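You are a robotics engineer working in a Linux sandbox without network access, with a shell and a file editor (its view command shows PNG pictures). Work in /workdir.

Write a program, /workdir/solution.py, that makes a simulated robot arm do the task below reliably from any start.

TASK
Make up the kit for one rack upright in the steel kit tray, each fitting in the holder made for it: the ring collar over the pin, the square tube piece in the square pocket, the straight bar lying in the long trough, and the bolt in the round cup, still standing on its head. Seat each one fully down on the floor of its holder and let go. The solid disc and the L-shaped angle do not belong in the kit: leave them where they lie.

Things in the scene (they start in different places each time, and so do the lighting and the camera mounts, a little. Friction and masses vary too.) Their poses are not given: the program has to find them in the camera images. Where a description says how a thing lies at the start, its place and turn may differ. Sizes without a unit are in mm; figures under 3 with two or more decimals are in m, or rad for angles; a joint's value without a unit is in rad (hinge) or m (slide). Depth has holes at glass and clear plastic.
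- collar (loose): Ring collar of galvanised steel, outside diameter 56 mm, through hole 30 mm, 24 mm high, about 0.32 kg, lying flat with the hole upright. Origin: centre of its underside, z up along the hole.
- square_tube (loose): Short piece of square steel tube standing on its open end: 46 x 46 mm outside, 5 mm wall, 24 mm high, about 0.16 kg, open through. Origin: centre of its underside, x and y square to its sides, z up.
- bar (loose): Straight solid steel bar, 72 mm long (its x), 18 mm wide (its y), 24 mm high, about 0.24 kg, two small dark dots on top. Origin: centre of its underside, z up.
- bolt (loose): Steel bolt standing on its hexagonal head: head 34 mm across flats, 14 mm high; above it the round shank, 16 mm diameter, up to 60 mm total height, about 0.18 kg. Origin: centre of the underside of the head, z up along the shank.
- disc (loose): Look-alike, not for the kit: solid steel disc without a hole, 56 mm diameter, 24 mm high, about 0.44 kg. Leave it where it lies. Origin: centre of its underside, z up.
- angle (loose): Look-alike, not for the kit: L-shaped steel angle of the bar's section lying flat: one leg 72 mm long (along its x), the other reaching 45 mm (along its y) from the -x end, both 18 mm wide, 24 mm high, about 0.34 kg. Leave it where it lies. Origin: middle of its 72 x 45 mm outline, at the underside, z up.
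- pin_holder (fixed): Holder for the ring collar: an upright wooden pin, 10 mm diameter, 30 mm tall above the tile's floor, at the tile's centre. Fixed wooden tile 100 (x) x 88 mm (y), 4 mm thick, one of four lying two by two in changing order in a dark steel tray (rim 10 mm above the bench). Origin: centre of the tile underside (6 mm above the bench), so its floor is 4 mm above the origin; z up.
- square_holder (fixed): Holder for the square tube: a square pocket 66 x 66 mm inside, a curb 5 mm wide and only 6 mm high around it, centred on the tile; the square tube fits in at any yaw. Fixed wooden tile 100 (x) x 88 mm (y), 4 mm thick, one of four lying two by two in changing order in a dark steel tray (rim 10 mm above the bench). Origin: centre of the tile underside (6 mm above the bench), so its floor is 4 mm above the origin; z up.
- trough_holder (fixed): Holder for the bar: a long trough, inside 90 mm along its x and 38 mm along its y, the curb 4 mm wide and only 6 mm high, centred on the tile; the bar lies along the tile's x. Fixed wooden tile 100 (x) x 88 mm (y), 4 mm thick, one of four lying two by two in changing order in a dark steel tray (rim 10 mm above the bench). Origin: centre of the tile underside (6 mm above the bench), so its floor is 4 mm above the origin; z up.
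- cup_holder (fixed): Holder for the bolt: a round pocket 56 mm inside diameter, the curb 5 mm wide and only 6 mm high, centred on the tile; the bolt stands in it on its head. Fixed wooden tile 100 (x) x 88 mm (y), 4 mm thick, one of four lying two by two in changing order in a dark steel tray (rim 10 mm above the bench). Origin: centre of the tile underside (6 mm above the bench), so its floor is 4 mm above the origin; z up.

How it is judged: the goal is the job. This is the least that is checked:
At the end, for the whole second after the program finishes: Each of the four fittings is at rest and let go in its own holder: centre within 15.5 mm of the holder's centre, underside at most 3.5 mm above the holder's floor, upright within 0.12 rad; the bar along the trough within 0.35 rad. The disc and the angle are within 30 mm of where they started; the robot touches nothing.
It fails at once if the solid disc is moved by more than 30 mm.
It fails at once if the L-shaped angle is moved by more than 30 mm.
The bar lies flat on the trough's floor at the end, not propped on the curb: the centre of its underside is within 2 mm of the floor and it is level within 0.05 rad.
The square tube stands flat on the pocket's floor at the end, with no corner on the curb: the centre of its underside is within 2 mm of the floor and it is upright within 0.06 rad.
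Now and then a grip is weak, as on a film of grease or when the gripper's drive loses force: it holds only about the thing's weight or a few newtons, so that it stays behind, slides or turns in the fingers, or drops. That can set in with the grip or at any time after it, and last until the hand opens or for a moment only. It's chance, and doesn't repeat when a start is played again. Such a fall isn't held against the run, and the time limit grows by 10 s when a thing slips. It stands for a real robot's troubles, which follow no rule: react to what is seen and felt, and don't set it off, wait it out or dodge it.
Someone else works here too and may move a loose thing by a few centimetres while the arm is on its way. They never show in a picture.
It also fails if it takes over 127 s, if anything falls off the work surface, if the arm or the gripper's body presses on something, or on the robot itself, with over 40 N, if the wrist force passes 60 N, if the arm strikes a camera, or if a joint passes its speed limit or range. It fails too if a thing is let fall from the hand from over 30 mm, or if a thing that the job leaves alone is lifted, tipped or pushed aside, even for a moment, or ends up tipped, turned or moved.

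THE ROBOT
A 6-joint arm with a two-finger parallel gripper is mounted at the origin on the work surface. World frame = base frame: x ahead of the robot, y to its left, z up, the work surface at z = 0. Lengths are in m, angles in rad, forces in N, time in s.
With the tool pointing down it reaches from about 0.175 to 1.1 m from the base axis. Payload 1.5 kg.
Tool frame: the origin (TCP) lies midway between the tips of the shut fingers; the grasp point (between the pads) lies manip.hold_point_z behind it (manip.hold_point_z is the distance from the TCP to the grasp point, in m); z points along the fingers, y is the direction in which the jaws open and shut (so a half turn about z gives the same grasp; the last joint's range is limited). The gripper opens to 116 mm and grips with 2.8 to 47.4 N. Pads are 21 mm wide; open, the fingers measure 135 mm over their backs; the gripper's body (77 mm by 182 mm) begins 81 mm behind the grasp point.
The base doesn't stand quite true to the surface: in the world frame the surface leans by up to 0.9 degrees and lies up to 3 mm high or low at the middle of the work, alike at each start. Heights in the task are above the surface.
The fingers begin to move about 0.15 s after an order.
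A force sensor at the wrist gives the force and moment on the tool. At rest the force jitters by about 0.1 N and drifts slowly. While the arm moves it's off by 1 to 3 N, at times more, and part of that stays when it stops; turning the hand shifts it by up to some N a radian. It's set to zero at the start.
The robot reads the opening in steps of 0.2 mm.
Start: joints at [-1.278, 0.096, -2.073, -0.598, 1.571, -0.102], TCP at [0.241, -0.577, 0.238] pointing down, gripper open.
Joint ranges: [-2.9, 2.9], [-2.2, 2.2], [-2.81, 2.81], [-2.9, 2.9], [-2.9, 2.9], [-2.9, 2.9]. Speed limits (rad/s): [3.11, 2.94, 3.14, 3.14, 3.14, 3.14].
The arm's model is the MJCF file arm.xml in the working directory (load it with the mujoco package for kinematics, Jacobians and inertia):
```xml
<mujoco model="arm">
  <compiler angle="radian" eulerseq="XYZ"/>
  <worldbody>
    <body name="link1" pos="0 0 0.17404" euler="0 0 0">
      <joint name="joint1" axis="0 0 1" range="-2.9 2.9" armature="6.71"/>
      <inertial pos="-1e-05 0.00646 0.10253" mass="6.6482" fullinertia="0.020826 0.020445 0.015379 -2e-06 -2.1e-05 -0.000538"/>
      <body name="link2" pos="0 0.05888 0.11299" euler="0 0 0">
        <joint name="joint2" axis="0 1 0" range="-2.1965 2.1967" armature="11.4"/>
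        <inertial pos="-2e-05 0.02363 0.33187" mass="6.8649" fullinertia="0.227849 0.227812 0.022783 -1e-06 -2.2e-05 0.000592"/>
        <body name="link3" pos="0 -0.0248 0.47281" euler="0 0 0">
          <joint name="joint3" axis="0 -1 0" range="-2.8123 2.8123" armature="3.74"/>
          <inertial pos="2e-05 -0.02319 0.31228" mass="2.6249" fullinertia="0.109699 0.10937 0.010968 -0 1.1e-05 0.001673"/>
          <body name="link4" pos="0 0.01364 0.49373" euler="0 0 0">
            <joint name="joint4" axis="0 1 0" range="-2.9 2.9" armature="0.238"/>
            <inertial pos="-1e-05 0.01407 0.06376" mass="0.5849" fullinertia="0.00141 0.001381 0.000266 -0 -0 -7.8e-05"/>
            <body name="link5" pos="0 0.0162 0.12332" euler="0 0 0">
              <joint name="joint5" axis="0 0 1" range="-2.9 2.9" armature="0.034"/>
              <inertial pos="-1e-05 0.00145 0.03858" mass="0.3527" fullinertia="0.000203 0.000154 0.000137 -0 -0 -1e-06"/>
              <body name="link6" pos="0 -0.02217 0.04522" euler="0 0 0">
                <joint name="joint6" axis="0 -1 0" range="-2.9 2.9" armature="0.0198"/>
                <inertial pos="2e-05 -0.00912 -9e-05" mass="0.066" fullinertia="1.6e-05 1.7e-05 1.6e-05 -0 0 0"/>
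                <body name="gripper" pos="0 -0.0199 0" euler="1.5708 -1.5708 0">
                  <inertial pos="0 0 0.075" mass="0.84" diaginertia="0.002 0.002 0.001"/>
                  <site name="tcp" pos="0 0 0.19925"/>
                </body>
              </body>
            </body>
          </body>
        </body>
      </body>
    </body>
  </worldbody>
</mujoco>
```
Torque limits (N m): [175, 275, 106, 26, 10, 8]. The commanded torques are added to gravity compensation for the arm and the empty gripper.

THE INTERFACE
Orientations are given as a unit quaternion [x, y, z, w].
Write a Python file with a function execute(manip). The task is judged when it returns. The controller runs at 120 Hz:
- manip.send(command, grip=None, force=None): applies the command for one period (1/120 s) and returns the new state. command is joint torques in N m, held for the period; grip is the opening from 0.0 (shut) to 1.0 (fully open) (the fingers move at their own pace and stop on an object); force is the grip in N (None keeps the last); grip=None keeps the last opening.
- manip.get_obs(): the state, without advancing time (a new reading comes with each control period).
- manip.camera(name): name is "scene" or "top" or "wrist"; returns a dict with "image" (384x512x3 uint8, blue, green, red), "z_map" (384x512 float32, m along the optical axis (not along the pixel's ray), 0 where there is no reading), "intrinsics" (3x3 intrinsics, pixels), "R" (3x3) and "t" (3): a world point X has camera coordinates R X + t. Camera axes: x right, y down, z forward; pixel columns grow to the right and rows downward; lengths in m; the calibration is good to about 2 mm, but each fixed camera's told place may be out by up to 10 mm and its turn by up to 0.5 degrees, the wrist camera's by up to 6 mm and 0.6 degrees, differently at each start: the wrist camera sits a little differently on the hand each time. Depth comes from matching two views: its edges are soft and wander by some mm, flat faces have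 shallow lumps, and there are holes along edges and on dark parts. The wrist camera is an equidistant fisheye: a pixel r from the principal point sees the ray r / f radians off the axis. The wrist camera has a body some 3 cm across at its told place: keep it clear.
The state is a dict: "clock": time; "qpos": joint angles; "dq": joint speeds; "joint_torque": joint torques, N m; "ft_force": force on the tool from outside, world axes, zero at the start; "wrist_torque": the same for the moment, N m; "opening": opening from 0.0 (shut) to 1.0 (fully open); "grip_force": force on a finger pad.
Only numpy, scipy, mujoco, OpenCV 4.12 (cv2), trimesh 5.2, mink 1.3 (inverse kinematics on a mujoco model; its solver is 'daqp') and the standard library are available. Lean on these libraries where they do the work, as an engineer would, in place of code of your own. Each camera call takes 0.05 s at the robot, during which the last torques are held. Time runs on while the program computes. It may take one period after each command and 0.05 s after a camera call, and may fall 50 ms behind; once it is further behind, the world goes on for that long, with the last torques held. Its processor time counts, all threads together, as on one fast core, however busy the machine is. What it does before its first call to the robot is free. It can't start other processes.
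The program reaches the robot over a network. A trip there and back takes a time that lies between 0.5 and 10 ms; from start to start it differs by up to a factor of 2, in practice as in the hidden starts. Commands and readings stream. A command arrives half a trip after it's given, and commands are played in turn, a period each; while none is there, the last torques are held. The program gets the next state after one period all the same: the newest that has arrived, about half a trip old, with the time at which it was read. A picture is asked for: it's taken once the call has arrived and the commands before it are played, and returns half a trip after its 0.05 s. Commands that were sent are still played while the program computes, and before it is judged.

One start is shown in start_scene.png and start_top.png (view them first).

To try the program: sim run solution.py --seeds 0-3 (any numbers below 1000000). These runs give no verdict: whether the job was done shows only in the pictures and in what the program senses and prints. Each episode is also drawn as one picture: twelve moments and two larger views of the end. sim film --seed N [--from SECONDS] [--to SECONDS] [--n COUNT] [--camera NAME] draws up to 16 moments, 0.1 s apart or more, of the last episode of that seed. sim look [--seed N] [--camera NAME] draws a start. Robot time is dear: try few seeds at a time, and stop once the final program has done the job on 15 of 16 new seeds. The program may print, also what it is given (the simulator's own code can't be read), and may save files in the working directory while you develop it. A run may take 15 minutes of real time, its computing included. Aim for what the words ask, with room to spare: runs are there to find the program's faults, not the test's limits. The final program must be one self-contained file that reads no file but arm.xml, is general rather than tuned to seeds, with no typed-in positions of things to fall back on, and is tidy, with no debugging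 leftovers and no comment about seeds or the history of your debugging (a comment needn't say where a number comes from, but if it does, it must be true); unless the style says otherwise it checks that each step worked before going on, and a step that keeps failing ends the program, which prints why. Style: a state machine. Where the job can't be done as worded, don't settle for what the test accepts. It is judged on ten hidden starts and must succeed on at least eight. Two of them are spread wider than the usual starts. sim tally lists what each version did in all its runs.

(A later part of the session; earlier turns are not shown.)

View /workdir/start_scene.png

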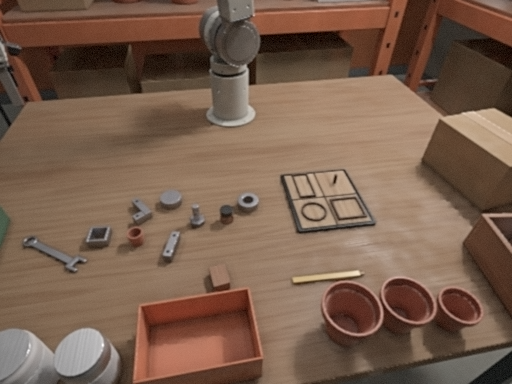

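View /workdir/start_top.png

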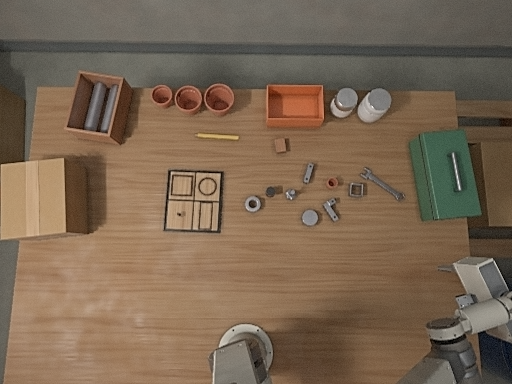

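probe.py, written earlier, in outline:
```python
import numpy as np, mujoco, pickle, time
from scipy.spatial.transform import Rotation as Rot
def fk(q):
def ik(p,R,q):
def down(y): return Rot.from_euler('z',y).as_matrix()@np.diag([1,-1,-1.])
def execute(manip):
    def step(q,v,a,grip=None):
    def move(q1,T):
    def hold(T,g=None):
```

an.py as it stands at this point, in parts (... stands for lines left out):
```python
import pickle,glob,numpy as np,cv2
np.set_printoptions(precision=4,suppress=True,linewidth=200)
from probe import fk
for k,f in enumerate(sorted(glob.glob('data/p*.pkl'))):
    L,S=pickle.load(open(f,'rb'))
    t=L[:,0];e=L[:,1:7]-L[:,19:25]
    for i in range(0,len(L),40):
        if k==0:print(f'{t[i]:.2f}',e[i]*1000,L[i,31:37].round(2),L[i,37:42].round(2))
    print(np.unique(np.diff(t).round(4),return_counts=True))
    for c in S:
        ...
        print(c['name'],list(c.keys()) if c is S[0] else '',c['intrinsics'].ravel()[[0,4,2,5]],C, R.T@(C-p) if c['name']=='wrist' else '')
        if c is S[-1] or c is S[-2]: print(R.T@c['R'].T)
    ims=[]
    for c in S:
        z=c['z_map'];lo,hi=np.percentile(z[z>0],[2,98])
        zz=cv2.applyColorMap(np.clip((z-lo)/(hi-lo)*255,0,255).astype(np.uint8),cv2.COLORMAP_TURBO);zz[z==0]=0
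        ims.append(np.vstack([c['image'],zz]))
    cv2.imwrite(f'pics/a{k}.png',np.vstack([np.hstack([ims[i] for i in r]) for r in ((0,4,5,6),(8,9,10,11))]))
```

```bash
cd /workdir; cat > solution.py <<'E'
"""Make up the rack kit: put the collar, square tube, bar and bolt into their holders.

Depth pictures become height maps of the bench, in which the known shapes are recognised.
A state machine (class Job) picks, carries and seats one fitting at a time and checks each step.

Positions are in the bench frame: the world frame, levelled so that the bench top is z = 0.
A hand pose is the vector (x, y, z, yaw, pitch) of the TCP; the jaws always move horizontally.
"""
import itertools
from collections import Counter, deque
from dataclasses import dataclass
from enum import Enum, auto

import cv2
import mink
import mujoco
import numpy as np
import trimesh
from numpy.lib.stride_tricks import sliding_window_view
from scipy import ndimage
from scipy.interpolate import CubicSpline
from scipy.optimize import least_squares, linear_sum_assignment
from scipy.spatial.transform import Rotation

DT = 1 / 120
TIME_LIMIT = 127.0
SLIP_ALLOWANCE = 10.0

MAX_OPENING = 0.116
GRIP_FORCE = 40.0
PAD_HALF_WIDTH = 0.0105
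FINGER_THICKNESS = 0.011
FINGER_LENGTH = 0.09
BODY_HALF_SIZE = (0.04, 0.093)
REACH = (0.25, 0.95)

TRAY_SIZE = (0.222, 0.198)
TILE_SIZE = (0.100, 0.088)
TILE_PITCH = (0.106, 0.092)
TRAY_BASE = 0.006
FLOOR = 0.010
CURB_TOP = 0.016
PIN_TOP = 0.040

CELL = 0.002
MAP_ORIGIN = np.array([0.1, -0.8])
MAP_SHAPE = (450, 800)


class Failure(Exception):
    """The job cannot go on."""


# ---------------------------------------------------------------- geometry

def transform(position=(0, 0, 0), yaw=0.0, pitch=0.0, roll=0.0):
    matrix = np.eye(4)
    matrix[:3, :3] = Rotation.from_euler("ZYX", [yaw, pitch, roll]).as_matrix()
    matrix[:3, 3] = position
    return matrix


def tool_frame(hand):
    return transform(hand[:3], hand[3], hand[4], np.pi)


def apply(matrix, points):
    return points @ matrix[:3, :3].T + matrix[:3, 3]


def turn(xy, angle):
    c, s = np.cos(angle), np.sin(angle)
    return xy @ np.array([[c, s], [-s, c]])


def wrap(angle, period=2 * np.pi):
    return (angle + period / 2) % period - period / 2


def azimuth(position):
    return np.arctan2(position[1], position[0])


def heading(matrix):
    return azimuth(matrix[:3, 0])


def lean(matrix):
    return np.arccos(np.clip(matrix[2, 2], -1, 1))


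def raised(hand, height):
    return hand + np.array([0, 0, height, 0, 0])


def backed_off(hand, height):
    """The hand drawn back along its fingers until it is `height` higher."""
    axis = tool_frame(hand)[:3, 2]
    return hand + np.r_[axis * height / axis[2], 0, 0]


def fit_plane(points, tolerance):
    """A frame whose xy plane is the bench top, from points that lie mostly on it."""
    design = np.c_[points[:, :2], np.ones(len(points))]
    near = abs(points[:, 2]) < 0.04
    if near.sum() < 500:
        raise Failure("the camera does not show the bench")
    gap = points[:, 2] - np.percentile(points[near, 2], 25)
    for band in np.array([4, 2, 1.5, 1, 1, 1]) * tolerance:
        inside = abs(gap) < band
        plane = np.linalg.lstsq(design[inside], points[inside, 2], rcond=None)[0]
        gap = points[:, 2] - design @ plane
    return transform((0, 0, plane[2]), 0, -np.arctan(plane[0]), np.arctan(plane[1]))


# ---------------------------------------------------------------- height maps (NaN: not seen)

MAP_XY = MAP_ORIGIN + CELL * np.stack(np.indices(MAP_SHAPE), axis=-1)
MAP_RADIUS = np.linalg.norm(MAP_XY, axis=-1)
IN_REACH = (MAP_RADIUS > REACH[0]) & (MAP_RADIUS < REACH[1])


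def blur(heights, sigma):
    """Gaussian blur over the cells that were seen; small holes get filled."""
    seen = np.isfinite(heights)
    total = cv2.GaussianBlur(np.where(seen, heights, 0).astype(np.float32), (0, 0), sigma / CELL)
    weight = cv2.GaussianBlur(seen.astype(np.float32), (0, 0), sigma / CELL)
    return np.where(weight > 0.2, total / np.maximum(weight, 0.2), np.nan)


def rasterise(points, sigma=0.0012):
    cells = np.rint((points[:, :2] - MAP_ORIGIN) / CELL).astype(int)
    inside = (cells >= 0).all(axis=1) & (cells < MAP_SHAPE).all(axis=1)
    index = np.ravel_multi_index(cells[inside].T, MAP_SHAPE)
    count = np.bincount(index, minlength=np.prod(MAP_SHAPE))
    total = np.bincount(index, points[inside, 2], minlength=np.prod(MAP_SHAPE))
    return blur((total / np.where(count, count, np.nan)).reshape(MAP_SHAPE), sigma)


def sample(heights, xy):
    cells = np.moveaxis((xy - MAP_ORIGIN) / CELL, -1, 0)
    return ndimage.map_coordinates(heights, cells, order=1, mode="nearest")


def window(centre, radius):
    """The slices of the map that cover a square around `centre`."""
    middle = np.rint((centre[:2] - MAP_ORIGIN) / CELL).astype(int)
    half = int(radius / CELL)
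    return tuple(slice(max(i - half, 0), max(i + half + 1, 0)) for i in middle)


def grow(image, cells):
    size = 2 * int(round(cells)) + 1
    return cv2.dilate(image, cv2.getStructuringElement(cv2.MORPH_ELLIPSE, (size, size)))


def local_grid(half, step):
    count = int(round(half / step))
    return step * (np.stack(np.indices((2 * count + 1,) * 2), axis=-1) - count)


class Picture:
    """One camera picture, as points in the camera's frame."""

    def __init__(self, shot, fisheye):
        self.grey = cv2.cvtColor(shot["image"], cv2.COLOR_BGR2GRAY).astype(np.float32)
        self.intrinsics = np.asarray(shot["intrinsics"], float)
        self.told = np.eye(4)
        self.told[:3, :3] = np.transpose(shot["R"])
        self.told[:3, 3] = -self.told[:3, :3] @ shot["t"]
        self.frame = self.told

        depth = cv2.medianBlur(np.asarray(shot["z_map"], np.float32), 3)
        self.valid = depth > 0
        kernel = np.ones((5, 5), np.uint8)
        nearest, farthest = cv2.erode(np.where(self.valid, depth, 9), kernel), cv2.dilate(depth, kernel)
        if fisheye:  # Soft edges are snapped to the nearer or the farther surface.
            snapped = np.where(depth - nearest < farthest - depth, nearest, farthest)
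            depth = np.where(farthest - nearest > 0.009, snapped, depth)
        else:
            self.valid &= farthest - nearest < 0.15

        rows, columns = np.indices(depth.shape, dtype=np.float32)
        (fx, _, cx), (_, fy, cy), _ = self.intrinsics.astype(np.float32)
        x, y = (columns - cx) / fx, (rows - cy) / fy
        if fisheye:
            angle = np.maximum(np.hypot(x, y), 1e-6)
            stretch = np.tan(angle) / angle
            x, y = x * stretch, y * stretch
        self.cloud = np.dstack([x * depth, y * depth, depth])

    def hide_hand(self, camera_in_tool, opening):
        x, y, z = np.moveaxis(apply(camera_in_tool.astype(np.float32), self.cloud), -1, 0)
        outward = abs(y) - opening / 2
        fingers = (abs(x) < 0.018) & (outward > 0.001) & (outward < 0.025) & (z < 0.005)
        hand = self.valid & (fingers | (z < -0.06))
        self.valid &= grow(hand.astype(np.uint8), 4) == 0

    def points(self):
        return apply(self.frame, self.cloud[self.valid])

    def brightness(self, points):
        """Mean grey level where the fisheye sees the given points."""
        local = apply(np.linalg.inv(self.frame), points)
        pixels = cv2.fisheye.projectPoints(local[None], np.zeros(3), np.zeros(3), self.intrinsics, np.zeros(4))[0][0]
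        return ndimage.map_coordinates(self.grey, pixels.T[::-1], order=1, mode="nearest").mean()


# ---------------------------------------------------------------- things

def box(x, y, z, at=(0, 0)):
    return trimesh.creation.box((x, y, z), transform((*at, z / 2)))


def cylinder(diameter, height, sections=48):
    return trimesh.creation.cylinder(diameter / 2, height, sections, transform=transform((0, 0, height / 2)))


def ring(inner, outer, height, sections=48, yaw=0.0):
    return trimesh.creation.annulus(inner / 2, outer / 2, height, sections, transform((0, 0, height / 2), yaw))


@dataclass(frozen=True)
class Part:
    name: str
    mesh: trimesh.Trimesh
    period: float            # yaw after which it looks the same; 0: round
    width: float = 0.0       # between the jaws, along its y
    length: float = 0.0      # between the jaws, along its x
    grip_height: float = 0.009
    middle: float = 0.012    # where on its axis it is held to be stood up
    toppled: float = np.pi / 2


COLLAR = Part("collar", ring(0.030, 0.056, 0.024), 0, 0.056, 0.056, grip_height=0.007)
TUBE = Part("square tube", ring(0.036 * 2 ** 0.5, 0.046 * 2 ** 0.5, 0.024, 4, np.pi / 4), np.pi / 2, 0.046, 0.046)
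BAR = Part("bar", box(0.072, 0.018, 0.024), np.pi, 0.018, 0.072)
BOLT = Part("bolt", cylinder(0.036, 0.014) + cylinder(0.016, 0.060), 0, 0.016, 0.016,
            grip_height=0.019, middle=0.028, toppled=1.77)
DISC = Part("disc", cylinder(0.056, 0.024), 0)
ANGLE = Part("angle", box(0.072, 0.018, 0.024, (0, -0.0135)) + box(0.018, 0.045, 0.024, (-0.027, 0)), 2 * np.pi)
KIT = (COLLAR, TUBE, BAR, BOLT)


class Shape:
    """How a part looks from above, upright or lying on its side with its top towards +x."""

    HALF = 0.052
    STEP = 0.001

    def __init__(self, part, lying):
        self.part, self.lying = part, lying
        self.period = part.period
        self.rest = np.eye(4)
        if lying:
            self.period = 2 * np.pi if part is BOLT else np.pi
            self.rest = transform(pitch=part.toppled) @ transform(yaw=np.pi / 2 if part is BAR else 0)
            corners = apply(self.rest, part.mesh.vertices)
            self.rest[:3, 3] = -np.r_[(corners.min(axis=0) + corners.max(axis=0))[:2] / 2, corners[:, 2].min()]

        surface = apply(self.rest, trimesh.sample.sample_surface(part.mesh, 150000, seed=0)[0])
        grid = local_grid(self.HALF, self.STEP)
        top = np.zeros(grid.shape[:2])
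        np.maximum.at(top, tuple(np.rint((surface[:, :2] + self.HALF) / self.STEP).astype(int).T), surface[:, 2])
        top = (top + ndimage.grey_erosion(top, size=3)) / 2
        self.radius = np.linalg.norm(surface[:, :2], axis=1).max()
        self.distance = ndimage.distance_transform_edt(~ndimage.binary_fill_holes(top > 0)) * self.STEP

        used = np.zeros(top.shape, bool)
        used[::2, ::2] = self.distance[::2, ::2] < 0.007
        self.xy = grid[used]
        self.top = ndimage.gaussian_filter(top, 1.5)[used]
        self.cover = ndimage.gaussian_filter(np.clip(top / ndimage.grey_dilation(top + 1e-9, size=3), 0, 1), 1.5)[used]

        self.yaws = np.arange(0, self.period - 1e-6, np.pi / 18) if self.period else np.zeros(1)
        coarse = [turn(local_grid(0.048, 2 * CELL).reshape(-1, 2), -yaw) for yaw in self.yaws]
        soft = ndimage.gaussian_filter(top, 2.8)
        self.templates = np.array([self.read(soft, xy) for xy in coarse], np.float32).T
        self.masks = np.array([self.read(self.distance, xy) < 0.008 for xy in coarse], np.float32).T

    def read(self, image, xy):
        cells = np.moveaxis((xy + self.HALF) / self.STEP, -1, 0)
        return ndimage.map_coordinates(image, cells, order=1, mode="nearest")

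    def mismatch(self, patches):
        """For each coarse patch, the least relative squared error over all yaws, and that yaw."""
        seen = np.isfinite(patches).astype(np.float32)
        relief = np.nan_to_num(patches)
        full = (self.templates ** 2 * self.masks).sum(axis=0)
        visible = seen @ (self.templates ** 2 * self.masks)
        error = relief ** 2 @ self.masks - 2 * relief @ (self.templates * self.masks) + visible
        error = (error + 0.4 * (full - visible)) / full
        return error.min(axis=1), self.yaws[error.argmin(axis=1)]

    def fit(self, heights, ground, xy, yaw):
        """Refine a rough place and yaw to a full pose."""
        def gaps(p):
            where = p[:2] + turn(self.xy, p[2])
            expected = self.top + self.cover * (p[3] + self.xy @ p[4:]) + (1 - self.cover) * sample(ground, where)
            return sample(heights, where) - expected

        start = np.r_[xy, yaw, sample(ground, self.xy + xy).mean(), 0, 0]
        prior = np.array([0, 0, 0 if self.period else 1, 0, 0.02, 0.02])
        p = least_squares(lambda p: np.r_[np.nan_to_num(gaps(p)), prior * (p - start)], start,
                          jac=lambda p: self.jacobian(heights, p, prior),
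                          loss="soft_l1", f_scale=0.002, x_scale=[1, 1, 30, 1, 30, 30], max_nfev=15, xtol=1e-4).x
        gap = gaps(p)
        seen = np.isfinite(gap)
        energy = self.top ** 2
        error = (np.sum(gap[seen] ** 2) + 0.25 * energy[~seen].sum()) / energy.sum()

        tilt = transform(yaw=p[2], pitch=-np.arctan(p[4]), roll=np.arctan(p[5]))
        height = self.top.max()
        tilt[:3, 3] = np.r_[p[:2], p[3] + height] - height * tilt[:3, 2]
        return Sighting(self, tilt, error)

    def jacobian(self, heights, p, prior):
        offset = turn(self.xy, p[2])
        dx, dy = ((sample(heights, p[:2] + offset + step) - sample(heights, p[:2] + offset - step)) / CELL
                  for step in np.eye(2) * CELL / 2)
        rows = np.c_[dx, dy, dy * offset[:, 0] - dx * offset[:, 1], -self.cover, -self.cover[:, None] * self.xy]
        rows[~np.isfinite(rows).all(axis=1)] = 0
        return np.vstack([rows, np.diag(prior)])


@dataclass
class Sighting:
    shape: Shape
    frame: np.ndarray   # of the shape: under its middle, z up
    error: float

    @property
    def position(self):
        return self.frame[:3, 3]

    @property
    def pose(self):
        """The frame of the part itself."""
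        return self.frame @ self.shape.rest

    def distance(self, xy):
        """Distance of map points from the part's outline."""
        centre = apply(self.frame, np.array([0, 0, 0.012]))[:2]
        return self.shape.read(self.shape.distance, turn(xy - centre, -heading(self.frame)))


def shows_dots(picture, pose):
    """Whether the face of the bar that `pose` takes for its top bears the two dark dots."""
    patch = np.c_[local_grid(0.001, 0.001).reshape(-1, 2), np.full(9, 0.024)]
    along = np.linspace(-0.032, 0.032, 33)
    profile = np.array([picture.brightness(apply(pose, patch + (x, 0, 0))) for x in along])
    return max(profile[along < -0.016].min(), profile[along > 0.016].min()) < 0.7 * np.median(profile)


class Tray:
    """The tray's place and the order of its tiles."""

    CORNERS = np.array(list(itertools.product((-0.5, 0.5), repeat=2))) * TILE_PITCH

    def __init__(self, centre, yaw, order=None):
        self.centre, self.yaw, self.order = centre, yaw, order or {}

    @staticmethod
    def holder_heights(part, xy):
        x, y = np.moveaxis(abs(xy), -1, 0)
        if part is COLLAR:
            return np.where(np.hypot(x, y) < 0.005, PIN_TOP, 0)
        if part is TUBE:
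            outward, thickness = np.maximum(x, y) - 0.033, 0.005
        elif part is BAR:
            outward, thickness = np.maximum(x - 0.045, y - 0.019), 0.004
        else:
            outward, thickness = np.hypot(x, y) - 0.028, 0.005
        return np.where((outward > 0) & (outward < thickness), CURB_TOP, 0)

    def local_heights(self, xy):
        inward = (np.divide(TRAY_SIZE, 2) - abs(xy)).min(axis=-1)
        heights = np.select([inward < 0, inward < 0.004], [0, FLOOR], TRAY_BASE)
        heights[(abs(abs(xy) - self.CORNERS[-1]) < np.divide(TILE_SIZE, 2)).all(axis=-1)] = FLOOR
        for part, corner in self.order.items():
            heights = np.maximum(heights, self.holder_heights(KIT[part], xy - self.CORNERS[corner]))
        return heights

    def heights(self):
        heights = np.zeros(MAP_SHAPE, np.float32)
        area = window(self.centre, 0.16)
        heights[area] = self.local_heights(turn(MAP_XY[area] - self.centre, -self.yaw))
        return heights

    def holder(self, part):
        return self.centre + turn(self.CORNERS[self.order[KIT.index(part)]], self.yaw)

    @classmethod
    def find(cls, heights, area):
        """The best place for a flat rectangle of the tray's size within the mask `area`."""
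        small = np.clip(np.nan_to_num(blur(heights, 0.003), nan=FLOOR / 2), -0.02, 0.03)[::2, ::2].astype(np.float32)
        grid = local_grid(0.16, 2 * CELL)
        small = cv2.copyMakeBorder(small, *[len(grid) // 2] * 4, cv2.BORDER_CONSTANT, value=0.03)
        best = []
        for yaw in np.arange(0, np.pi, np.pi / 24):
            outward = (abs(turn(grid, -yaw)) - np.divide(TRAY_SIZE, 2)).max(axis=-1)
            inside, around = (outward < 0).astype(np.float32), ((outward > 0) & (outward < 0.016)).astype(np.float32)
            cost = (cv2.matchTemplate(abs(small - FLOOR), inside / inside.sum(), cv2.TM_CCORR)
                    + cv2.matchTemplate(np.minimum(abs(small), FLOOR), around / around.sum(), cv2.TM_CCORR))
            score, _, (column, row), _ = cv2.minMaxLoc(cost, area[::2, ::2].astype(np.uint8))
            best.append((score, yaw, row, column))
        _, yaw, row, column = min(best)
        return cls(MAP_XY[2 * row, 2 * column], yaw)

    def fitted(self, heights, sigma):
        """This tray moved to where it best explains the map, and the root mean square of what is left."""
        grid = local_grid(0.125, 0.001)
        model = ndimage.gaussian_filter(np.minimum(self.local_heights(grid), CURB_TOP), np.hypot(sigma / 0.001, 1.5))
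        used = (abs(grid[1::3, 1::3]) < np.divide(TRAY_SIZE, 2) + 0.01).all(axis=-1)
        xy, model = grid[1::3, 1::3][used], model[1::3, 1::3][used]
        soft = blur(np.minimum(heights, CURB_TOP), sigma)

        def gaps(p):
            return np.nan_to_num(sample(soft, self.centre + p[:2] + turn(xy, self.yaw + p[2])) - model)

        result = least_squares(lambda p: gaps(p - 1), np.ones(3), loss="soft_l1", f_scale=0.001,
                               x_scale=[0.01, 0.01, 0.1], diff_step=1e-4, max_nfev=20, xtol=1e-5)
        shift = result.x - 1
        return Tray(self.centre + shift[:2], self.yaw + shift[2], self.order), np.sqrt(np.mean(result.fun ** 2))

    def with_tiles(self, heights):
        """This tray with each holder given to the tile that shows it."""
        xy = local_grid(0.05, CELL).reshape(-1, 2)
        tiles = [np.nan_to_num(sample(heights, self.centre + turn(corner + xy, self.yaw)), nan=FLOOR)
                 for corner in self.CORNERS]
        likeness = [[np.corrcoef(self.holder_heights(part, xy), np.maximum(tile, FLOOR))[0, 1] for tile in tiles]
                    for part in KIT]
        parts, corners = linear_sum_assignment(np.nan_to_num(likeness), maximize=True)
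        if np.min(np.asarray(likeness)[parts, corners]) < 0.25:
            return None
        return Tray(self.centre, self.yaw, dict(zip(parts, corners)))


class Scene:
    """What is known of the bench: the latest height seen at each place, and the tray."""

    def __init__(self):
        self.shapes = ([Shape(part, False) for part in KIT + (DISC, ANGLE)] + [Shape(part, True) for part in KIT])
        self.heights = np.full(MAP_SHAPE, np.nan, np.float32)
        self.tray = None
        self.ground = np.zeros(MAP_SHAPE, np.float32)
        self.fixed = self.ground

    def set_tray(self, tray):
        self.tray = tray
        self.fixed = tray.heights()
        self.ground = blur(np.minimum(self.fixed, CURB_TOP), 0.0015)

    def update(self, heights):
        np.copyto(self.heights, heights, where=np.isfinite(heights))

    def erase(self, sighting):
        area = window(sighting.position, Shape.HALF)
        gone = sighting.distance(MAP_XY[area]) < 0.005
        self.heights[area][gone] = self.fixed[area][gone]

    def obstacles(self):
        return np.fmax(self.heights, self.fixed)

    def relief(self, heights):
        """Coarse map of the heights of loose things over what they lie on."""
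        loose = np.where(heights < grow(self.fixed, 2) + 0.004, 0, heights - np.minimum(grow(self.fixed, 2), FLOOR))
        return blur(np.where(heights < -0.02, 0.1, loose), 0.0024)[::2, ::2].astype(np.float32)

    def candidates(self, part, heights, area, toppled):
        """Likely (mismatch, shape, place, yaw) of the part within the mask `area`, best first."""
        relief = self.relief(heights)
        patches = sliding_window_view(np.pad(relief, 12, constant_values=np.nan), (25, 25))
        tallest = grow(np.nan_to_num(relief), 5)
        usable = area[::2, ::2] & (tallest > 0.009) & (tallest < 0.08)
        places = MAP_XY[::2, ::2]

        def best(shapes, mask):
            flat = patches[mask].reshape(-1, 25 * 25)
            errors, yaws = np.moveaxis([shape.mismatch(flat) for shape in shapes], 1, 0)
            which, index = errors.argmin(axis=0), np.arange(len(flat))
            return errors[which, index], which, yaws[which, index]

        own = [s for s in self.shapes if s.part is part and (toppled or not s.lying)]
        others = [s for s in self.shapes if s.part is not part and not s.lying]
        errors, which, yaws = best(own, usable)
        xy = places[usable]
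        while len(errors) and errors.min() < 0.6:
            i = errors.argmin()
            error = errors[i]
            errors[np.linalg.norm(xy - xy[i], axis=1) < 0.025] = np.inf
            if error < best(others, np.linalg.norm(places - xy[i], axis=-1) < 0.018)[0].min():
                yield error, own[which[i]], xy[i], yaws[i]

    def recognise(self, part, heights, near, radius, toppled):
        """The part as a fresh wrist map shows it around `near`, or None."""
        area = np.zeros(MAP_SHAPE, bool)
        area[window(near, radius)] = True
        for _, shape, xy, yaw in itertools.islice(self.candidates(part, heights, area, toppled), 2):
            sighting = shape.fit(heights, self.ground, xy, yaw)
            if sighting.error < 0.25 and -0.005 < sighting.position[2] < 0.035:
                return sighting
        return None

    def columns(self, centre, without=None):
        """Points on and in everything that stands near `centre`, apart from the sighted part."""
        area = window(centre, 0.17)
        xy, heights = MAP_XY[area], self.obstacles()[area]
        solid = heights > 0.004
        if without is not None:
            own = without.distance(xy) < 0.005
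            heights = np.where(own, self.fixed[area], heights)
            solid = heights > 0.004
        solid = ndimage.binary_opening(solid, np.ones((2, 2)))
        tall = solid & (heights > 0.03)
        return np.vstack([np.c_[xy[solid], heights[solid]], np.c_[xy[tall], heights[tall] / 2]])

    def safe_height(self, start, goal):
        """The lowest TCP height at which the open hand clears everything on a straight way."""
        obstacles = self.obstacles()
        ends = [tuple(int(i) for i in ((p[:2] - MAP_ORIGIN) / CELL)[::-1]) for p in (start, goal)]
        fingers, body = (obstacles[cv2.line(np.zeros(MAP_SHAPE, np.uint8), *ends, 1, int(2 * radius / CELL)) > 0].max()
                         for radius in (0.075, 0.12))
        return max(fingers, body - FINGER_LENGTH) + 0.02

    def route(self, start, goal, radius):
        """A way (x, y, underside height) for a carried part: low, short, and over as few things as may be."""
        coarse = 3
        obstacles = np.where(self.heights < -0.02, 0.2, self.obstacles()).astype(np.float32)
        obstacles = cv2.dilate(cv2.medianBlur(obstacles, 3), np.ones((coarse, coarse)))[::coarse, ::coarse]
        under = np.maximum(grow(obstacles, (radius + 0.01) / (coarse * CELL)),
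                           grow(obstacles, 0.11 / (coarse * CELL)) - FINGER_LENGTH)
        under[~IN_REACH[::coarse, ::coarse]] += 0.1

        s = np.linspace(0, 1, 41)[:, None]
        side = turn(goal - start, np.pi / 2) / max(np.linalg.norm(goal - start), 0.15)
        ways = np.array([start + s * (goal - start) + 3 * s * (1 - s) * (a * (1 - s) + b * s) * side
                         for a, b in itertools.product(np.linspace(-0.24, 0.24, 13), repeat=2)])
        below = ndimage.map_coordinates(under, np.moveaxis((ways - MAP_ORIGIN) / (coarse * CELL), -1, 0),
                                        order=0, mode="nearest")
        steps = np.linalg.norm(np.gradient(ways, axis=1), axis=-1)
        cost = (steps * (1 + 200 * np.maximum(below - CURB_TOP - 0.002, 0))).sum(axis=1) + 4 * below.max(axis=1)
        way, below, steps = (values[cost.argmin()] for values in (ways, below, steps))

        along = np.cumsum(steps)
        needed = np.maximum(below + 0.012, 0.032)
        envelope = (needed - 0.3 * np.maximum(abs(along[:, None] - along) - 0.02, 0)).max(axis=1)
        return np.c_[way, ndimage.gaussian_filter1d(envelope, 1.5, mode="nearest")]

    def free_place(self, near, room):
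        """The nearest place with bare bench for `room` all around."""
        bare = (abs(np.nan_to_num(blur(self.heights, 0.003), nan=0)) < 0.007) & (self.fixed == 0)
        free = cv2.distanceTransform((bare & (MAP_RADIUS > REACH[0])).astype(np.uint8), cv2.DIST_L2, 5) * CELL > room
        places = MAP_XY[free & IN_REACH & np.isfinite(self.heights)]
        if not len(places):
            raise Failure("there is no free place on the bench")
        return places[np.linalg.norm(places - near[:2], axis=1).argmin()]


@dataclass
class Grasp:
    hand: np.ndarray
    width: float
    opening: float

    def clearance(self, points):
        """How far the points stay from the fingers and the body as the hand comes in and shuts."""
        x, y, z = apply(np.linalg.inv(tool_frame(self.hand)), points).T
        x, y = abs(x), abs(y)
        fingers = np.max([x - PAD_HALF_WIDTH, y - self.opening / 2 - FINGER_THICKNESS, self.width / 2 - y, 3 * z], axis=0)
        body = np.max([x - BODY_HALF_SIZE[0], y - BODY_HALF_SIZE[1], z + FINGER_LENGTH], axis=0)
        return np.minimum(fingers, body).min(initial=np.inf)


def grasp_options(sighting, inverted):
    """Ways to take the part, each with a penalty; pitched ones serve to give it a quarter turn."""
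    part, yaw = sighting.shape.part, heading(sighting.frame)
    if sighting.shape.lying or inverted:
        yaw += np.pi / 2 if inverted else 0
        centre = apply(sighting.pose, np.array([0, 0, part.middle]))
        for half_turns, share in itertools.product((0, 1), (0.5, 0)):
            pitch = (-1) ** half_turns * share * part.toppled
            lowest = sighting.position[2] + PAD_HALF_WIDTH * abs(np.sin(pitch)) + 0.003
            height = max(centre[2] - (0 if pitch else 0.005), lowest)
            hand = np.r_[centre[:2], height, yaw + half_turns * np.pi, pitch]
            yield Grasp(hand, part.length, part.length + 0.018), 0 if pitch else 0.02
        return
    for angle in np.arange(0, 2 * np.pi - 1e-6, np.pi / 2 if part.period else np.pi / 12):
        width = part.length if abs(np.sin(angle)) > 0.5 else part.width
        for (margin, tight), (lift, shallow) in itertools.product([(0.009, 0), (0.005, 0.006)], [(0, 0), (0.006, 0.008)]):
            position = apply(sighting.frame, np.array([0, 0, part.grip_height + lift]))
            penalty = tight + shallow + (0.006 if width > part.width else 0)
            yield Grasp(np.r_[position, yaw + angle, 0], width, width + 2 * margin), penalty


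def choose_grasp(scene, sighting, inverted, yaw_now):
    points = scene.columns(sighting.position, without=sighting)
    reach = np.linalg.norm(points[:, :2] - sighting.position[:2], axis=1)
    points = points[(reach < 0.085) | (points[:, 2] > 0.03)]
    outward = azimuth(sighting.position)
    best, best_score = None, -np.inf
    for grasp, penalty in grasp_options(sighting, inverted):
        twist = wrap(grasp.hand[3] - outward)
        if abs(twist) > 1.9:
            continue
        grasp.hand[3] = outward + twist
        clearance = grasp.clearance(points)
        score = min(clearance, 0.018) - penalty - 0.002 * abs(grasp.hand[3] - yaw_now)
        if clearance > 0.003 and score > best_score:
            best, best_score = grasp, score
    return best


# ---------------------------------------------------------------- arm

class Arm:
    """Computed-torque control with friction compensation, and guarded moves of the hand."""

    BANDWIDTH = 25.0
    DRY_FRICTION = np.array([10.0, 15.0, 7.3, 1.8, 0.6, 0.5])
    VISCOUS_FRICTION = np.array([6.7, 5.0, 6.5, 0.3, 0.3, 0.3])
    TORQUE_LIMIT = np.array([175, 275, 106, 26, 10, 8])
    JOINT_SPEED = 2.0

    def __init__(self, manip):
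        self.model = mujoco.MjModel.from_xml_path("arm.xml")
        self.model.opt.gravity[:] = 0
        self.data = mujoco.MjData(self.model)
        self.configuration = mink.Configuration(self.model)
        self.task = mink.FrameTask("tcp", "site", position_cost=1.0, orientation_cost=0.3)
        self.limits = [mink.ConfigurationLimit(self.model)]
        self.bench = np.eye(4)
        self.integral = np.zeros(6)
        self.grip = MAX_OPENING
        self.forces = deque(maxlen=4)

        self.manip = manip
        self.state = manip.get_obs()
        self.forces.append(self.state["ft_force"])
        self.reference = np.array(self.state["qpos"])
        self.hand = self.measured_hand(0.0)

    @property
    def opening(self):
        return self.state["opening"] * MAX_OPENING

    @property
    def force(self):
        return np.mean(self.forces, axis=0)

    def tool(self):
        """The measured tool frame."""
        self.configuration.update(self.state["qpos"])
        return np.linalg.inv(self.bench) @ self.configuration.get_transform_frame_to_world("tcp", "site").as_matrix()

    def measured_hand(self, yaw_near):
        tool = self.tool()
        return np.r_[tool[:3, 3], yaw_near + wrap(heading(tool) - yaw_near), -np.arcsin(tool[2, 0])]

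    def set_bench(self, bench):
        self.bench = bench
        self.hand = self.measured_hand(self.hand[3])

    def tick(self, q, velocity, acceleration):
        error = self.reference - self.state["qpos"]
        self.reference = q
        self.data.qpos[:], self.data.qvel[:] = self.state["qpos"], velocity
        mujoco.mj_forward(self.model, self.data)
        w = self.BANDWIDTH
        torque, spring = np.zeros(6), np.zeros(6)
        mujoco.mj_mulM(self.model, self.data, spring, w * w * error)
        mujoco.mj_mulM(self.model, self.data, torque, acceleration + 1.7 * w * (velocity - self.state["dq"]))
        self.integral = np.clip(self.integral + 4 * DT * spring, -self.DRY_FRICTION - 0.5, self.DRY_FRICTION + 0.5)
        friction = 0.9 * self.DRY_FRICTION * np.tanh((velocity + 4 * error) / 0.012) + self.VISCOUS_FRICTION * velocity
        torque += spring + self.integral + friction + self.data.qfrc_bias
        self.state = self.manip.send(np.clip(torque, -self.TORQUE_LIMIT, self.TORQUE_LIMIT),
                                     grip=self.grip / MAX_OPENING, force=GRIP_FORCE)
        self.forces.append(self.state["ft_force"])

    def hold(self, duration):
        for _ in range(round(duration / DT)):
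            self.tick(self.reference, np.zeros(6), np.zeros(6))

    def set_jaws(self, opening):
        """Open or shut the jaws and wait until they have stopped."""
        self.grip = opening
        self.hold(0.2)
        for _ in range(30):
            before = self.opening
            self.hold(0.06)
            if abs(self.opening - before) < 0.0005:
                break

    def solve(self, hand, q):
        self.configuration.update(q)
        self.task.set_target(mink.SE3.from_matrix(self.bench @ tool_frame(hand)))
        for _ in range(20):
            self.configuration.integrate_inplace(
                mink.solve_ik(self.configuration, [self.task], 1.0, "daqp", damping=1e-7, limits=self.limits), 1.0)
            if np.linalg.norm(self.task.compute_error(self.configuration)) < 1e-4:
                return self.configuration.q
        raise Failure(f"the arm cannot reach {np.round(hand, 3)}")

    def move(self, hands, speed=0.45, ramp=0.35, force_limit=15.0, alarm=None):
        """Pass through the hand poses. False if a push over `force_limit` or the alarm stopped the move."""
        corners = np.vstack([self.hand, *hands])
        legs = np.linalg.norm(np.diff(corners, axis=0) * (1, 1, 1, 0.15, 0.25), axis=1)
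        along = np.r_[0, np.cumsum(legs + 1e-9)]
        length = along[-1]
        knots = np.linspace(0, length, int(length / 0.02) + 4)
        way = np.transpose([np.interp(knots, along, column) for column in corners.T])
        joints = [self.reference]
        for hand in way[1:]:
            joints.append(self.solve(hand, joints[-1]))
        path = CubicSpline(knots, joints, bc_type="natural")

        speed = min(speed, self.JOINT_SPEED / max(abs(path(knots, 1)).max(), 1e-6),
                    np.sqrt(15.0 / max(abs(path(knots, 2)[:, :4]).max(), 1e-6)))
        cruise = max(length / speed, ramp / 2)
        rates = np.convolve(np.ones(int(cruise / DT) + 1), np.hanning(int(ramp / DT) + 2))
        rates *= length / (rates.sum() * DT)

        resting_force, place, finished = self.force, 0.0, True
        rates, rate = deque(rates), 0.0
        while rates:
            previous, rate = rate, rates.popleft()
            place = min(place + rate * DT, length)
            slope = path(place, 1)
            self.tick(path(place), slope * rate, slope * (rate - previous) / DT + path(place, 2) * rate ** 2)
            if finished and (np.linalg.norm(self.force - resting_force) > force_limit or (alarm and alarm())):
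                finished = False
                rates = deque(np.arange(rate, 0, -3.0 * DT)[1:])
        self.hand = corners[-1]
        if not finished:
            self.hold(0.03)
            self.reference = np.array(self.state["qpos"])
            self.hand = self.measured_hand(np.interp(place, along, corners[:, 3]))
        return finished

    def feel_down(self, distance):
        """Creep down by at most `distance`; True if something was touched."""
        return not self.move([raised(self.hand, -distance)], speed=0.012, ramp=0.1, force_limit=3.5)


# ---------------------------------------------------------------- the job

class State(Enum):
    SURVEY = auto()
    CALIBRATE = auto()
    TOUCH_OFF = auto()
    SEARCH = auto()
    LOOK = auto()
    APPROACH = auto()
    GRASP = auto()
    LIFT = auto()
    CARRY = auto()
    SEAT = auto()
    STAND_UP = auto()
    SET_DOWN = auto()
    RELEASE = auto()
    CHECK_KIT = auto()
    DONE = auto()


class Job:
    """Each state is the method of the same name; it checks its own work and returns the next state."""

    MAX_SETBACKS = 6
    LOOK_HEIGHT = 0.28

    def __init__(self, manip):
        self.scene = Scene()
        self.arm = Arm(manip)
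        self.manip = manip
        self.mount_shift = np.zeros(3)      # corrections to the wrist camera's told pose, in the tool frame
        self.mount_turn = np.zeros(3)
        self.top_shift = np.zeros(2)
        self.time_limit = TIME_LIMIT
        self.setbacks = Counter()
        self.todo = deque(KIT)
        self.fallen = set()                 # names of parts that may no longer be upright
        self.ruled_out = []
        self.expected = None                # where to look for the current part
        self.sighting = None
        self.inverted = False
        self.plan = None                    # the Grasp
        self.held = None                    # frame of the sighted shape in the tool frame, while it is held

    @property
    def part(self):
        return self.todo[0]

    def run(self):
        state = State.SURVEY
        while state is not State.DONE:
            if self.arm.state["clock"] > self.time_limit - 4 and self.held is None:
                raise Failure("time has run out")
            state = getattr(self, state.name.lower())()

    def report(self, message):
        print(f"{self.arm.state['clock']:6.1f} s  {message}")

    def setback(self, reason, state):
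        """Note a failed step and go on with `state`, unless this step keeps failing."""
        self.report(reason)
        self.setbacks[reason] += 1
        if self.setbacks[reason] >= self.MAX_SETBACKS:
            raise Failure(f"{reason}, {self.MAX_SETBACKS} times")
        return state

    # -- seeing

    def top_map(self):
        points = Picture(self.manip.camera("top"), fisheye=False).points()
        reachable = points[(points[:, 0] > REACH[0]) & (np.linalg.norm(points[:, :2], axis=1) < 0.75)]
        points = apply(np.linalg.inv(fit_plane(reachable[::5], 0.005)), points) + np.r_[self.top_shift, 0]
        points[:, 2] = np.maximum(points[:, 2], -0.05)
        return rasterise(points[points[:, 2] < 0.22], 0.002)

    def wrist_picture(self):
        self.arm.hold(0.12)
        tool = self.arm.tool()
        picture = Picture(self.manip.camera("wrist"), fisheye=True)
        self.mount = np.linalg.inv(self.arm.bench @ tool) @ picture.told
        picture.frame = tool @ self.corrected_mount()
        picture.hide_hand(self.corrected_mount(), self.arm.opening)
        return picture

    def corrected_mount(self):
        mount = self.mount.copy()
        mount[:3, :3] = Rotation.from_rotvec(self.mount_turn).as_matrix() @ mount[:3, :3]
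        mount[:3, 3] += self.mount_shift
        return mount

    def scan(self):
        """A wrist picture and its height map, which also updates the scene."""
        picture = self.wrist_picture()
        heights = rasterise(picture.points())
        self.scene.update(heights)
        return picture, heights

    def see_held(self):
        """Measure how the part sits between the fingers; False if it is not seen there."""
        heights = rasterise(self.wrist_picture().points())
        tool = self.arm.tool()
        frame = tool @ self.held
        beside = np.linalg.norm(MAP_XY - frame[:2, 3], axis=-1) > self.sighting.shape.radius + 0.015
        self.scene.update(np.where(beside, heights, np.nan))
        level = frame[2, 3] - 0.004
        seen = self.sighting.shape.fit(np.maximum(heights, level), np.full(MAP_SHAPE, level), frame[:2, 3], heading(frame))
        if seen.error > 0.3:
            return False
        self.held = np.linalg.inv(tool) @ seen.frame
        return True

    # -- moving

    def travel(self, goal):
        """Take the empty hand to `goal`, over everything on the way."""
        start = self.arm.hand
        height = self.scene.safe_height(start, goal)
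        corners = [raised(hand, height - hand[2]) for hand in (start, goal) if hand[2] < height]
        if not self.arm.move(corners + [goal]):
            raise Failure("the hand bumped into something on its way")

    def put_camera_over(self, xy, height, yaw=None):
        if yaw is None:
            yaw = azimuth(xy) + np.clip(self.arm.hand[3] - azimuth(xy), -1.6, 1.6)
        hand = np.r_[np.r_[xy[:2], height] - transform(yaw=yaw, roll=np.pi)[:3, :3] @ self.mount[:3, 3], yaw, 0]
        hand[2] = max(hand[2], self.scene.safe_height(hand, hand))
        self.travel(hand)

    def underside(self, hand):
        """Height of the held part's lowest point with the hand at this pose."""
        shape = self.sighting.shape
        return apply(tool_frame(hand) @ self.held @ shape.rest, shape.part.mesh.vertices)[:, 2].min()

    def hand_placing(self, xy, yaw, pitch, height):
        """The hand pose that brings the held part over `xy` with its lowest point at `height`."""
        hand = np.array([0, 0, 0, yaw, pitch])
        middle = apply(tool_frame(hand) @ self.held @ self.sighting.shape.rest, np.array([0, 0, 0.012]))
        hand[:3] = np.r_[xy - middle[:2], height - self.underside(hand)]
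        return hand

    def grip_changed(self):
        return abs(self.arm.opening - self.gripped_width) > 0.002

    def carry_to(self, xy, yaw):
        """Carry the part until it hangs over `xy`; False if it slipped or bumped on the way."""
        start = self.arm.hand
        middle = apply(tool_frame(start) @ self.held, np.array([0, 0, 0.012]))
        radius = max(self.sighting.shape.radius, self.plan.width / 2 + FINGER_THICKNESS + 0.003)
        way = self.scene.route(middle[:2], xy, radius)[::2]
        hands = [self.hand_placing(point[:2], angle, start[4], point[2])
                 for point, angle in zip(way, np.linspace(start[3], yaw, len(way)))]
        if hands[0][2] > start[2] + 0.004 and not self.arm.move(hands[:1], 0.15, 0.25, 8.0, self.grip_changed):
            return False
        return self.arm.move(hands[1:], 0.25, 0.5, 10.0, self.grip_changed)

    def lower_onto(self, height):
        """Lower the part until it is felt to land; False if it lands well above `height`."""
        gap = self.underside(self.arm.hand) - height
        if gap < 0.006 or self.arm.move([raised(self.arm.hand, 0.005 - gap)], 0.06, 0.2, 7.0):
            self.arm.feel_down(self.underside(self.arm.hand) - height + 0.002)
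        return self.underside(self.arm.hand) < height + 0.0035

    def lost_grip(self):
        """The state to go on with after the part has shifted in the fingers or left them."""
        self.arm.hold(0.3)
        self.fallen.add(self.part.name)
        if self.arm.opening > 0.004:
            return self.setback(f"the {self.part.name} shifted in the fingers", State.SET_DOWN)
        self.time_limit = TIME_LIMIT + SLIP_ALLOWANCE
        self.held = None
        self.expected = self.arm.hand[:2]
        self.arm.move([raised(self.arm.hand, max(0.1 - self.arm.hand[2], 0.02))], 0.2)
        self.arm.grip = MAX_OPENING
        return self.setback(f"the {self.part.name} slipped out of the fingers", State.LOOK)

    def is_seated(self, sighting):
        part, tray = sighting.shape.part, self.scene.tray
        return (not sighting.shape.lying
                and np.linalg.norm(sighting.position[:2] - tray.holder(part)) < 0.011
                and abs(sighting.position[2] - FLOOR) < 0.0025
                and lean(sighting.frame) < (0.2 if part is BOLT else 0.08)
                and (part is not BAR or abs(wrap(heading(sighting.frame) - tray.yaw, np.pi)) < 0.25))

    # -- states

    def survey(self):
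        """Map the bench from the top camera and find the tray roughly."""
        self.arm.hold(0.05)
        self.scene.update(self.top_map())
        self.wrist_picture()
        self.scene.tray = Tray.find(self.scene.heights, IN_REACH)
        return State.CALIBRATE

    def calibrate(self):
        """See the tray from two opposite turns of the hand: the views must agree, which corrects the mount."""
        rough = self.scene.tray
        views = []
        for twist in (-1.45, 1.45):
            self.put_camera_over(rough.centre, 0.33, azimuth(rough.centre) + twist)
            picture = self.wrist_picture()
            points = picture.points()
            off_tray = (abs(turn(points[:, :2] - rough.centre, -rough.yaw)) - np.divide(TRAY_SIZE, 2)).max(axis=1)
            plane = fit_plane(points[(off_tray > 0.03) & (off_tray < 0.16)][::4], 0.002)
            heights = rasterise(apply(np.linalg.inv(plane), points))
            tray = rough.fitted(heights, 0.008)[0].fitted(heights, 0.002)[0].with_tiles(heights)
            tray, error = tray.fitted(heights, 0.0015) if tray else (None, np.inf)
            if error > 0.002 or (views and tray.order != views[0][0].order):
                self.put_camera_over(np.array([rough.centre[0], rough.centre[1] - 0.4]), 0.45)
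                return self.setback("the tray was not recognised", State.SURVEY)
            camera = np.linalg.inv(picture.frame)
            views.append((tray, picture, self.arm.tool(),
                          apply(camera @ plane, np.r_[tray.centre, 0]), camera[:3, :3] @ plane[:3, 2]))

        def centres_and_normals(correction):
            self.mount_shift[:2], self.mount_turn[:2] = correction[:2], correction[2:]
            frames = [tool @ self.corrected_mount() for _, _, tool, _, _ in views]
            return np.array([np.r_[apply(frame, centre), frame[:3, :3] @ normal]
                             for frame, (*_, centre, normal) in zip(frames, views)])

        correction = least_squares(lambda c: np.subtract(*centres_and_normals(c)), np.zeros(4), gtol=1e-12).x
        centre, normal = np.split(centres_and_normals(correction).mean(axis=0), 2)
        level = transform((0, 0, centre @ normal / normal[2]), 0, np.arcsin(normal[0]), -np.arcsin(normal[1]))
        tray = Tray(apply(np.linalg.inv(level), centre)[:2], np.mean([view[0].yaw for view in views]), tray.order)
        self.arm.set_bench(self.arm.bench @ level)
        self.scene.set_tray(tray)

        self.top_shift = tray.centre - rough.centre
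        self.scene.heights = ndimage.shift(self.scene.heights, np.rint(self.top_shift / CELL), order=0, cval=np.nan)
        for _, picture, tool, _, _ in views:
            picture.frame = np.linalg.inv(level) @ tool @ self.corrected_mount()
            self.scene.update(rasterise(picture.points()))
        return State.TOUCH_OFF

    def touch_off(self):
        """Touch the floor of the square pocket with shut fingers: this gives the camera's true height."""
        pocket = self.scene.tray.holder(TUBE)
        self.arm.grip = 0.0
        above = np.r_[pocket, 0.07, azimuth(pocket), 0]
        self.travel(above)
        self.arm.set_jaws(0.0)
        if not (self.arm.move([raised(above, FLOOR + 0.010 - above[2])], 0.1, 0.25, 7.0) and self.arm.feel_down(0.02)):
            self.arm.move([above], 0.2)
            return self.setback("the floor of the pocket was not felt where it was seen", State.TOUCH_OFF)
        offset = self.arm.hand[2] - FLOOR
        self.mount_shift[2] -= offset
        self.arm.set_bench(self.arm.bench @ transform((0, 0, offset)))
        self.arm.move([above], 0.2, 0.25, np.inf)
        self.arm.grip = MAX_OPENING
        return State.SEARCH

    def search(self):
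        """Choose the likeliest place for the current part on the map."""
        if not self.todo:
            return State.CHECK_KIT
        area = IN_REACH.copy()
        for place in self.ruled_out:
            area[window(place, 0.02)] = False
        found = next(self.scene.candidates(self.part, self.scene.heights, area, self.part.name in self.fallen), None)
        if found and len(self.ruled_out) < 3:
            self.expected = found[2]
            return State.LOOK
        side = -np.sign(self.scene.tray.centre[1])
        self.travel(np.array([0.2, 0.45 * side, 0.3, side * 1.1, 0]))
        self.arm.hold(0.1)
        self.scene.update(self.top_map())
        self.ruled_out = []
        return self.setback(f"the {self.part.name} was not found", State.SEARCH)

    def look(self):
        """Look straight down at the part: it is either seated or has to be taken."""
        part, fallen = self.part, self.part.name in self.fallen
        self.arm.grip = MAX_OPENING
        self.put_camera_over(self.expected, self.LOOK_HEIGHT)
        picture, heights = self.scan()
        self.sighting = self.scene.recognise(part, heights, self.expected, 0.08, fallen)
        if self.sighting is None:
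            self.ruled_out.append(self.expected)
            return State.SEARCH
        self.ruled_out = []
        off_centre = np.linalg.norm(self.sighting.position[:2] - self.expected)
        self.expected = self.sighting.position[:2]
        if off_centre > 0.04:
            return self.setback(f"the {part.name} lies away from where it was expected", State.LOOK)

        self.inverted = (part is BAR and fallen and not self.sighting.shape.lying
                         and not shows_dots(picture, self.sighting.pose))
        if self.is_seated(self.sighting) and not self.inverted:
            self.report(f"the {part.name} is seated")
            self.todo.popleft()
            return State.SEARCH
        return State.APPROACH

    def approach(self):
        """Hover over the part, ready to take it, and make sure that nothing has changed."""
        part = self.part
        self.plan = choose_grasp(self.scene, self.sighting, self.inverted, self.arm.hand[3])
        if self.plan is None:
            self.todo.rotate(-1)
            return self.setback(f"there is no room for the fingers around the {part.name}", State.SEARCH)
        self.arm.grip = self.plan.opening
        hand = self.plan.hand
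        self.travel(backed_off(hand, max(self.scene.safe_height(hand, hand) - hand[2], 0.04)))
        self.arm.set_jaws(self.plan.opening)

        if hand[4]:
            if part is BAR and not self.inverted and not shows_dots(self.wrist_picture(), self.sighting.pose):
                self.sighting.frame = self.sighting.frame @ transform(yaw=np.pi)
                return self.setback("the bar's dots are on its other side", State.APPROACH)
            return State.GRASP

        _, heights = self.scan()
        before = self.sighting
        now = self.scene.recognise(part, heights, self.expected, 0.03, before.shape.lying)
        if (now is None or now.shape is not before.shape
                or np.linalg.norm(now.position - before.position) > 0.004
                or abs(wrap(heading(now.frame) - heading(before.frame), now.shape.period or 1e-9)) > 0.12
                or self.plan.clearance(self.scene.columns(hand, without=before)) < 0.001):
            return self.setback(f"the {part.name} or a thing beside it has been moved", State.LOOK)
        return State.GRASP

    def grasp(self):
        """Reach down, shut the jaws and check that they stop at the part's width."""
        above = self.arm.hand
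        if not self.arm.move([self.plan.hand], 0.09, 0.25, 6.0):
            self.arm.move([above], 0.15, 0.25, np.inf)
            return self.setback(f"a finger met something on the way to the {self.part.name}", State.LOOK)
        self.arm.set_jaws(0.0)
        self.gripped_width = self.arm.opening
        if abs(self.gripped_width - self.plan.width) > 0.004:
            return self.setback(f"the jaws did not shut on the {self.part.name}", State.RELEASE)
        self.held = np.linalg.inv(self.arm.tool()) @ self.sighting.frame
        self.scene.erase(self.sighting)
        return State.LIFT

    def lift(self):
        """Lift the part a little and see that it has come along."""
        rise = 0.035 if self.part is COLLAR and self.sighting.position[2] > FLOOR / 2 else 0.022
        if not self.arm.move([raised(self.arm.hand, rise)], 0.1, 0.25, 15.0, self.grip_changed):
            return self.lost_grip()
        if self.sighting.shape.lying or self.inverted:
            return State.STAND_UP
        return State.CARRY if self.held_well(0.003, 0.2) else self.lost_grip()

    def held_well(self, slide, tilt):
        before = self.held
        return (self.see_held() and abs(self.held[2, 3] - before[2, 3]) < slide
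                and lean(self.arm.tool() @ self.held) < tilt)

    def holder_yaw(self):
        """The hand yaw nearest to the present one that lines the part up with its holder."""
        tray, yaw = self.scene.tray, self.arm.hand[3]
        outward = azimuth(tray.holder(self.part))
        if not self.part.period:
            return outward + np.clip(yaw - outward, -1.6, 1.6)
        aligned = yaw + wrap(tray.yaw - heading(tool_frame(self.arm.hand) @ self.held), self.part.period)
        options = aligned + self.part.period * np.arange(-2, 3)
        return min(options[abs(options - outward) < 2.1], key=lambda option: abs(option - yaw))

    def carry(self):
        """Carry the part to its holder and see how it sits in the fingers there."""
        if self.carry_to(self.scene.tray.holder(self.part), self.holder_yaw()) and self.held_well(0.008, 0.3):
            return State.SEAT
        return self.lost_grip()

    def seat(self):
        """Line the part up and lower it until it is felt to stand on the holder's floor."""
        above = self.hand_placing(self.scene.tray.holder(self.part), self.holder_yaw(), 0,
                                  self.underside(self.arm.hand))
        self.arm.move([above], 0.05, 0.2)
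        if self.lower_onto(FLOOR):
            return State.RELEASE
        self.arm.move([above], 0.1, 0.25, np.inf)
        if self.grip_changed() or not self.held_well(0.008, 0.3):
            return self.lost_grip()
        return self.setback(f"the {self.part.name} stopped above its holder's floor", State.SEAT)

    def stand_up(self):
        """Take a toppled part to a free place, give it a quarter turn and put it down."""
        place = self.scene.free_place(self.arm.hand, 0.11)
        yaw = azimuth(place) + np.clip(self.arm.hand[3] - azimuth(place), -1.6, 1.6)
        if not self.carry_to(place, yaw):
            return self.lost_grip()
        pitches = np.linspace(1, -1, 7) * self.plan.hand[4]
        if not self.arm.move([self.hand_placing(place, yaw, pitch, 0.025) for pitch in pitches],
                             0.25, alarm=self.grip_changed):
            return self.lost_grip()
        self.lower_onto(0.0)
        return self.setback(f"the {self.part.name} had toppled and was put down anew", State.RELEASE)

    def set_down(self):
        """Put down a part that is held badly, so that it can be taken afresh."""
        area = window(self.arm.hand, self.sighting.shape.radius + 0.005)
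        if np.nanmax(self.scene.obstacles()[area]) > CURB_TOP + 0.004 and self.underside(self.arm.hand) > 0.03:
            self.gripped_width = self.arm.opening
            self.arm.move([raised(self.arm.hand, 0.02)], 0.1)
            self.carry_to(self.scene.free_place(self.arm.hand, 0.06), self.arm.hand[3])
        ground = self.scene.ground[window(self.arm.hand, 0.04)].max()
        lowest = max(ground + 0.002, self.arm.hand[2] - self.underside(self.arm.hand) - 0.001)
        self.arm.move([raised(self.arm.hand, min(lowest - self.arm.hand[2], 0))], 0.025, 0.15, 4.0)
        return State.RELEASE

    def release(self):
        """Open the jaws and draw the hand back."""
        self.arm.set_jaws(min(max(self.arm.opening + 0.012, self.plan.opening), MAX_OPENING))
        self.held = None
        self.expected = self.arm.hand[:2]
        self.arm.move([backed_off(self.arm.hand, 0.055)], 0.2, 0.25)
        return State.LOOK

    def check_kit(self):
        """Look at the whole kit once more, and take up again whatever is not seated."""
        tray = self.scene.tray
        self.put_camera_over(tray.centre, 0.33)
        _, heights = self.scan()
        for part in KIT:
            sighting = self.scene.recognise(part, heights, tray.holder(part), 0.02, False)
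            if sighting is None or not self.is_seated(sighting):
                self.todo.append(part)
                self.fallen.add(part.name)
                self.expected = tray.holder(part)
                return self.setback(f"the {part.name} does not look seated", State.LOOK)
        return State.DONE


def execute(manip):
    cv2.setNumThreads(1)
    job = Job(manip)
    try:
        job.run()
        job.report("the kit is complete")
    except Failure as failure:
        job.report(f"giving up: {failure}")
    job.arm.hold(0.3)
E
cat > off.py <<'E'
import pickle,glob,time,numpy as np,cv2
np.set_printoptions(precision=4,suppress=True,linewidth=200)
from solution import *
from probe import fk
t=time.time();sc=Scene();print('init',time.time()-t)
for k,f in enumerate(sorted(glob.glob('data/p*.pkl'))):
    L,S=pickle.load(open(f,'rb'));sc=Scene()
    class J: top_shift=np.zeros(2)
    J.manip=type('m',(),dict(camera=lambda n:S[0]))
    t=time.time();H=Job.top_map(J);tr=Tray.find(H,IN_REACH);print(tr.centre,tr.yaw,time.time()-t)
    maps=[]
    for c in S[4:11]:
        t=time.time();p=Picture(c,True);T=np.eye(4);T[:3,3],T[:3,:3],_=fk(c['q']);p.hide_hand(np.linalg.inv(T)@p.told,.105)
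        P=p.points();t1=time.time()-t;o=(abs(turn(P[:,:2]-tr.centre,-tr.yaw))-np.divide(TRAY_SIZE,2)).max(1)
        pl=fit_plane(P[o>.03][::4],.002);t=time.time();maps.append(rasterise(apply(np.linalg.inv(pl),P)))
    print('times',t1,time.time()-t)
    for h in maps[4:6]:
        t=time.time();tray,e=tr.fitted(h,.008)[0].fitted(h,.002)[0].with_tiles(h).fitted(h,.0015);print(tray.centre,tray.yaw,tray.order,e,time.time()-t)
    sc.set_tray(tray)
    for part in KIT:
        t=time.time();print(part.name,[(round(float(e),2),xy) for e,s,xy,y in sc.candidates(part,H,IN_REACH,False)],time.time()-t)
        xy=next(sc.candidates(part,H,IN_REACH,False))[2]
        for h in maps:
            t=time.time();s=sc.recognise(part,h,xy,.08,True)
            if s: print('   ',s.shape.lying,s.position,round(heading(s.frame),3),round(lean(s.frame),3),round(s.error,3),round(time.time()-t,3))
    ims=[cv2.applyColorMap(np.clip((np.nan_to_num(h,nan=-.005)+.005)/.05*255,0,255).astype(np.uint8),cv2.COLORMAP_TURBO)[340:90:-1,620:180:-1] for h in [H]+maps[:5]]
    cv2.imwrite(f'pics/a{k}.png',cv2.resize(np.vstack([np.hstack(ims[i:i+2]) for i in (0,2,4)]),None,fx=2,fy=2,interpolation=0))
E
OMP_NUM_THREADS=1 python off.py
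```

```text
init 0.49430370330810547
[0.524 0.256] 0.2617993877991494 0.1647961139678955
times 0.018558979034423828 0.03262615203857422
Traceback (most recent call last):
  File "/workdir/off.py", line 18, in <module>
    t=time.time();tray,e=tr.fitted(h,.008)[0].fitted(h,.002)[0].with_tiles(h).fitted(h,.0015);print(tray.centre,tray.yaw,tray.order,e,time.time()-t)
                         ^^^^^^^^^^^^^^^^^^^^^^^^^^^^^^^^^^^^^^^^^^^^^^^^^^^^^^^^^^^
AttributeError: 'NoneType' object has no attribute 'fitted'
```

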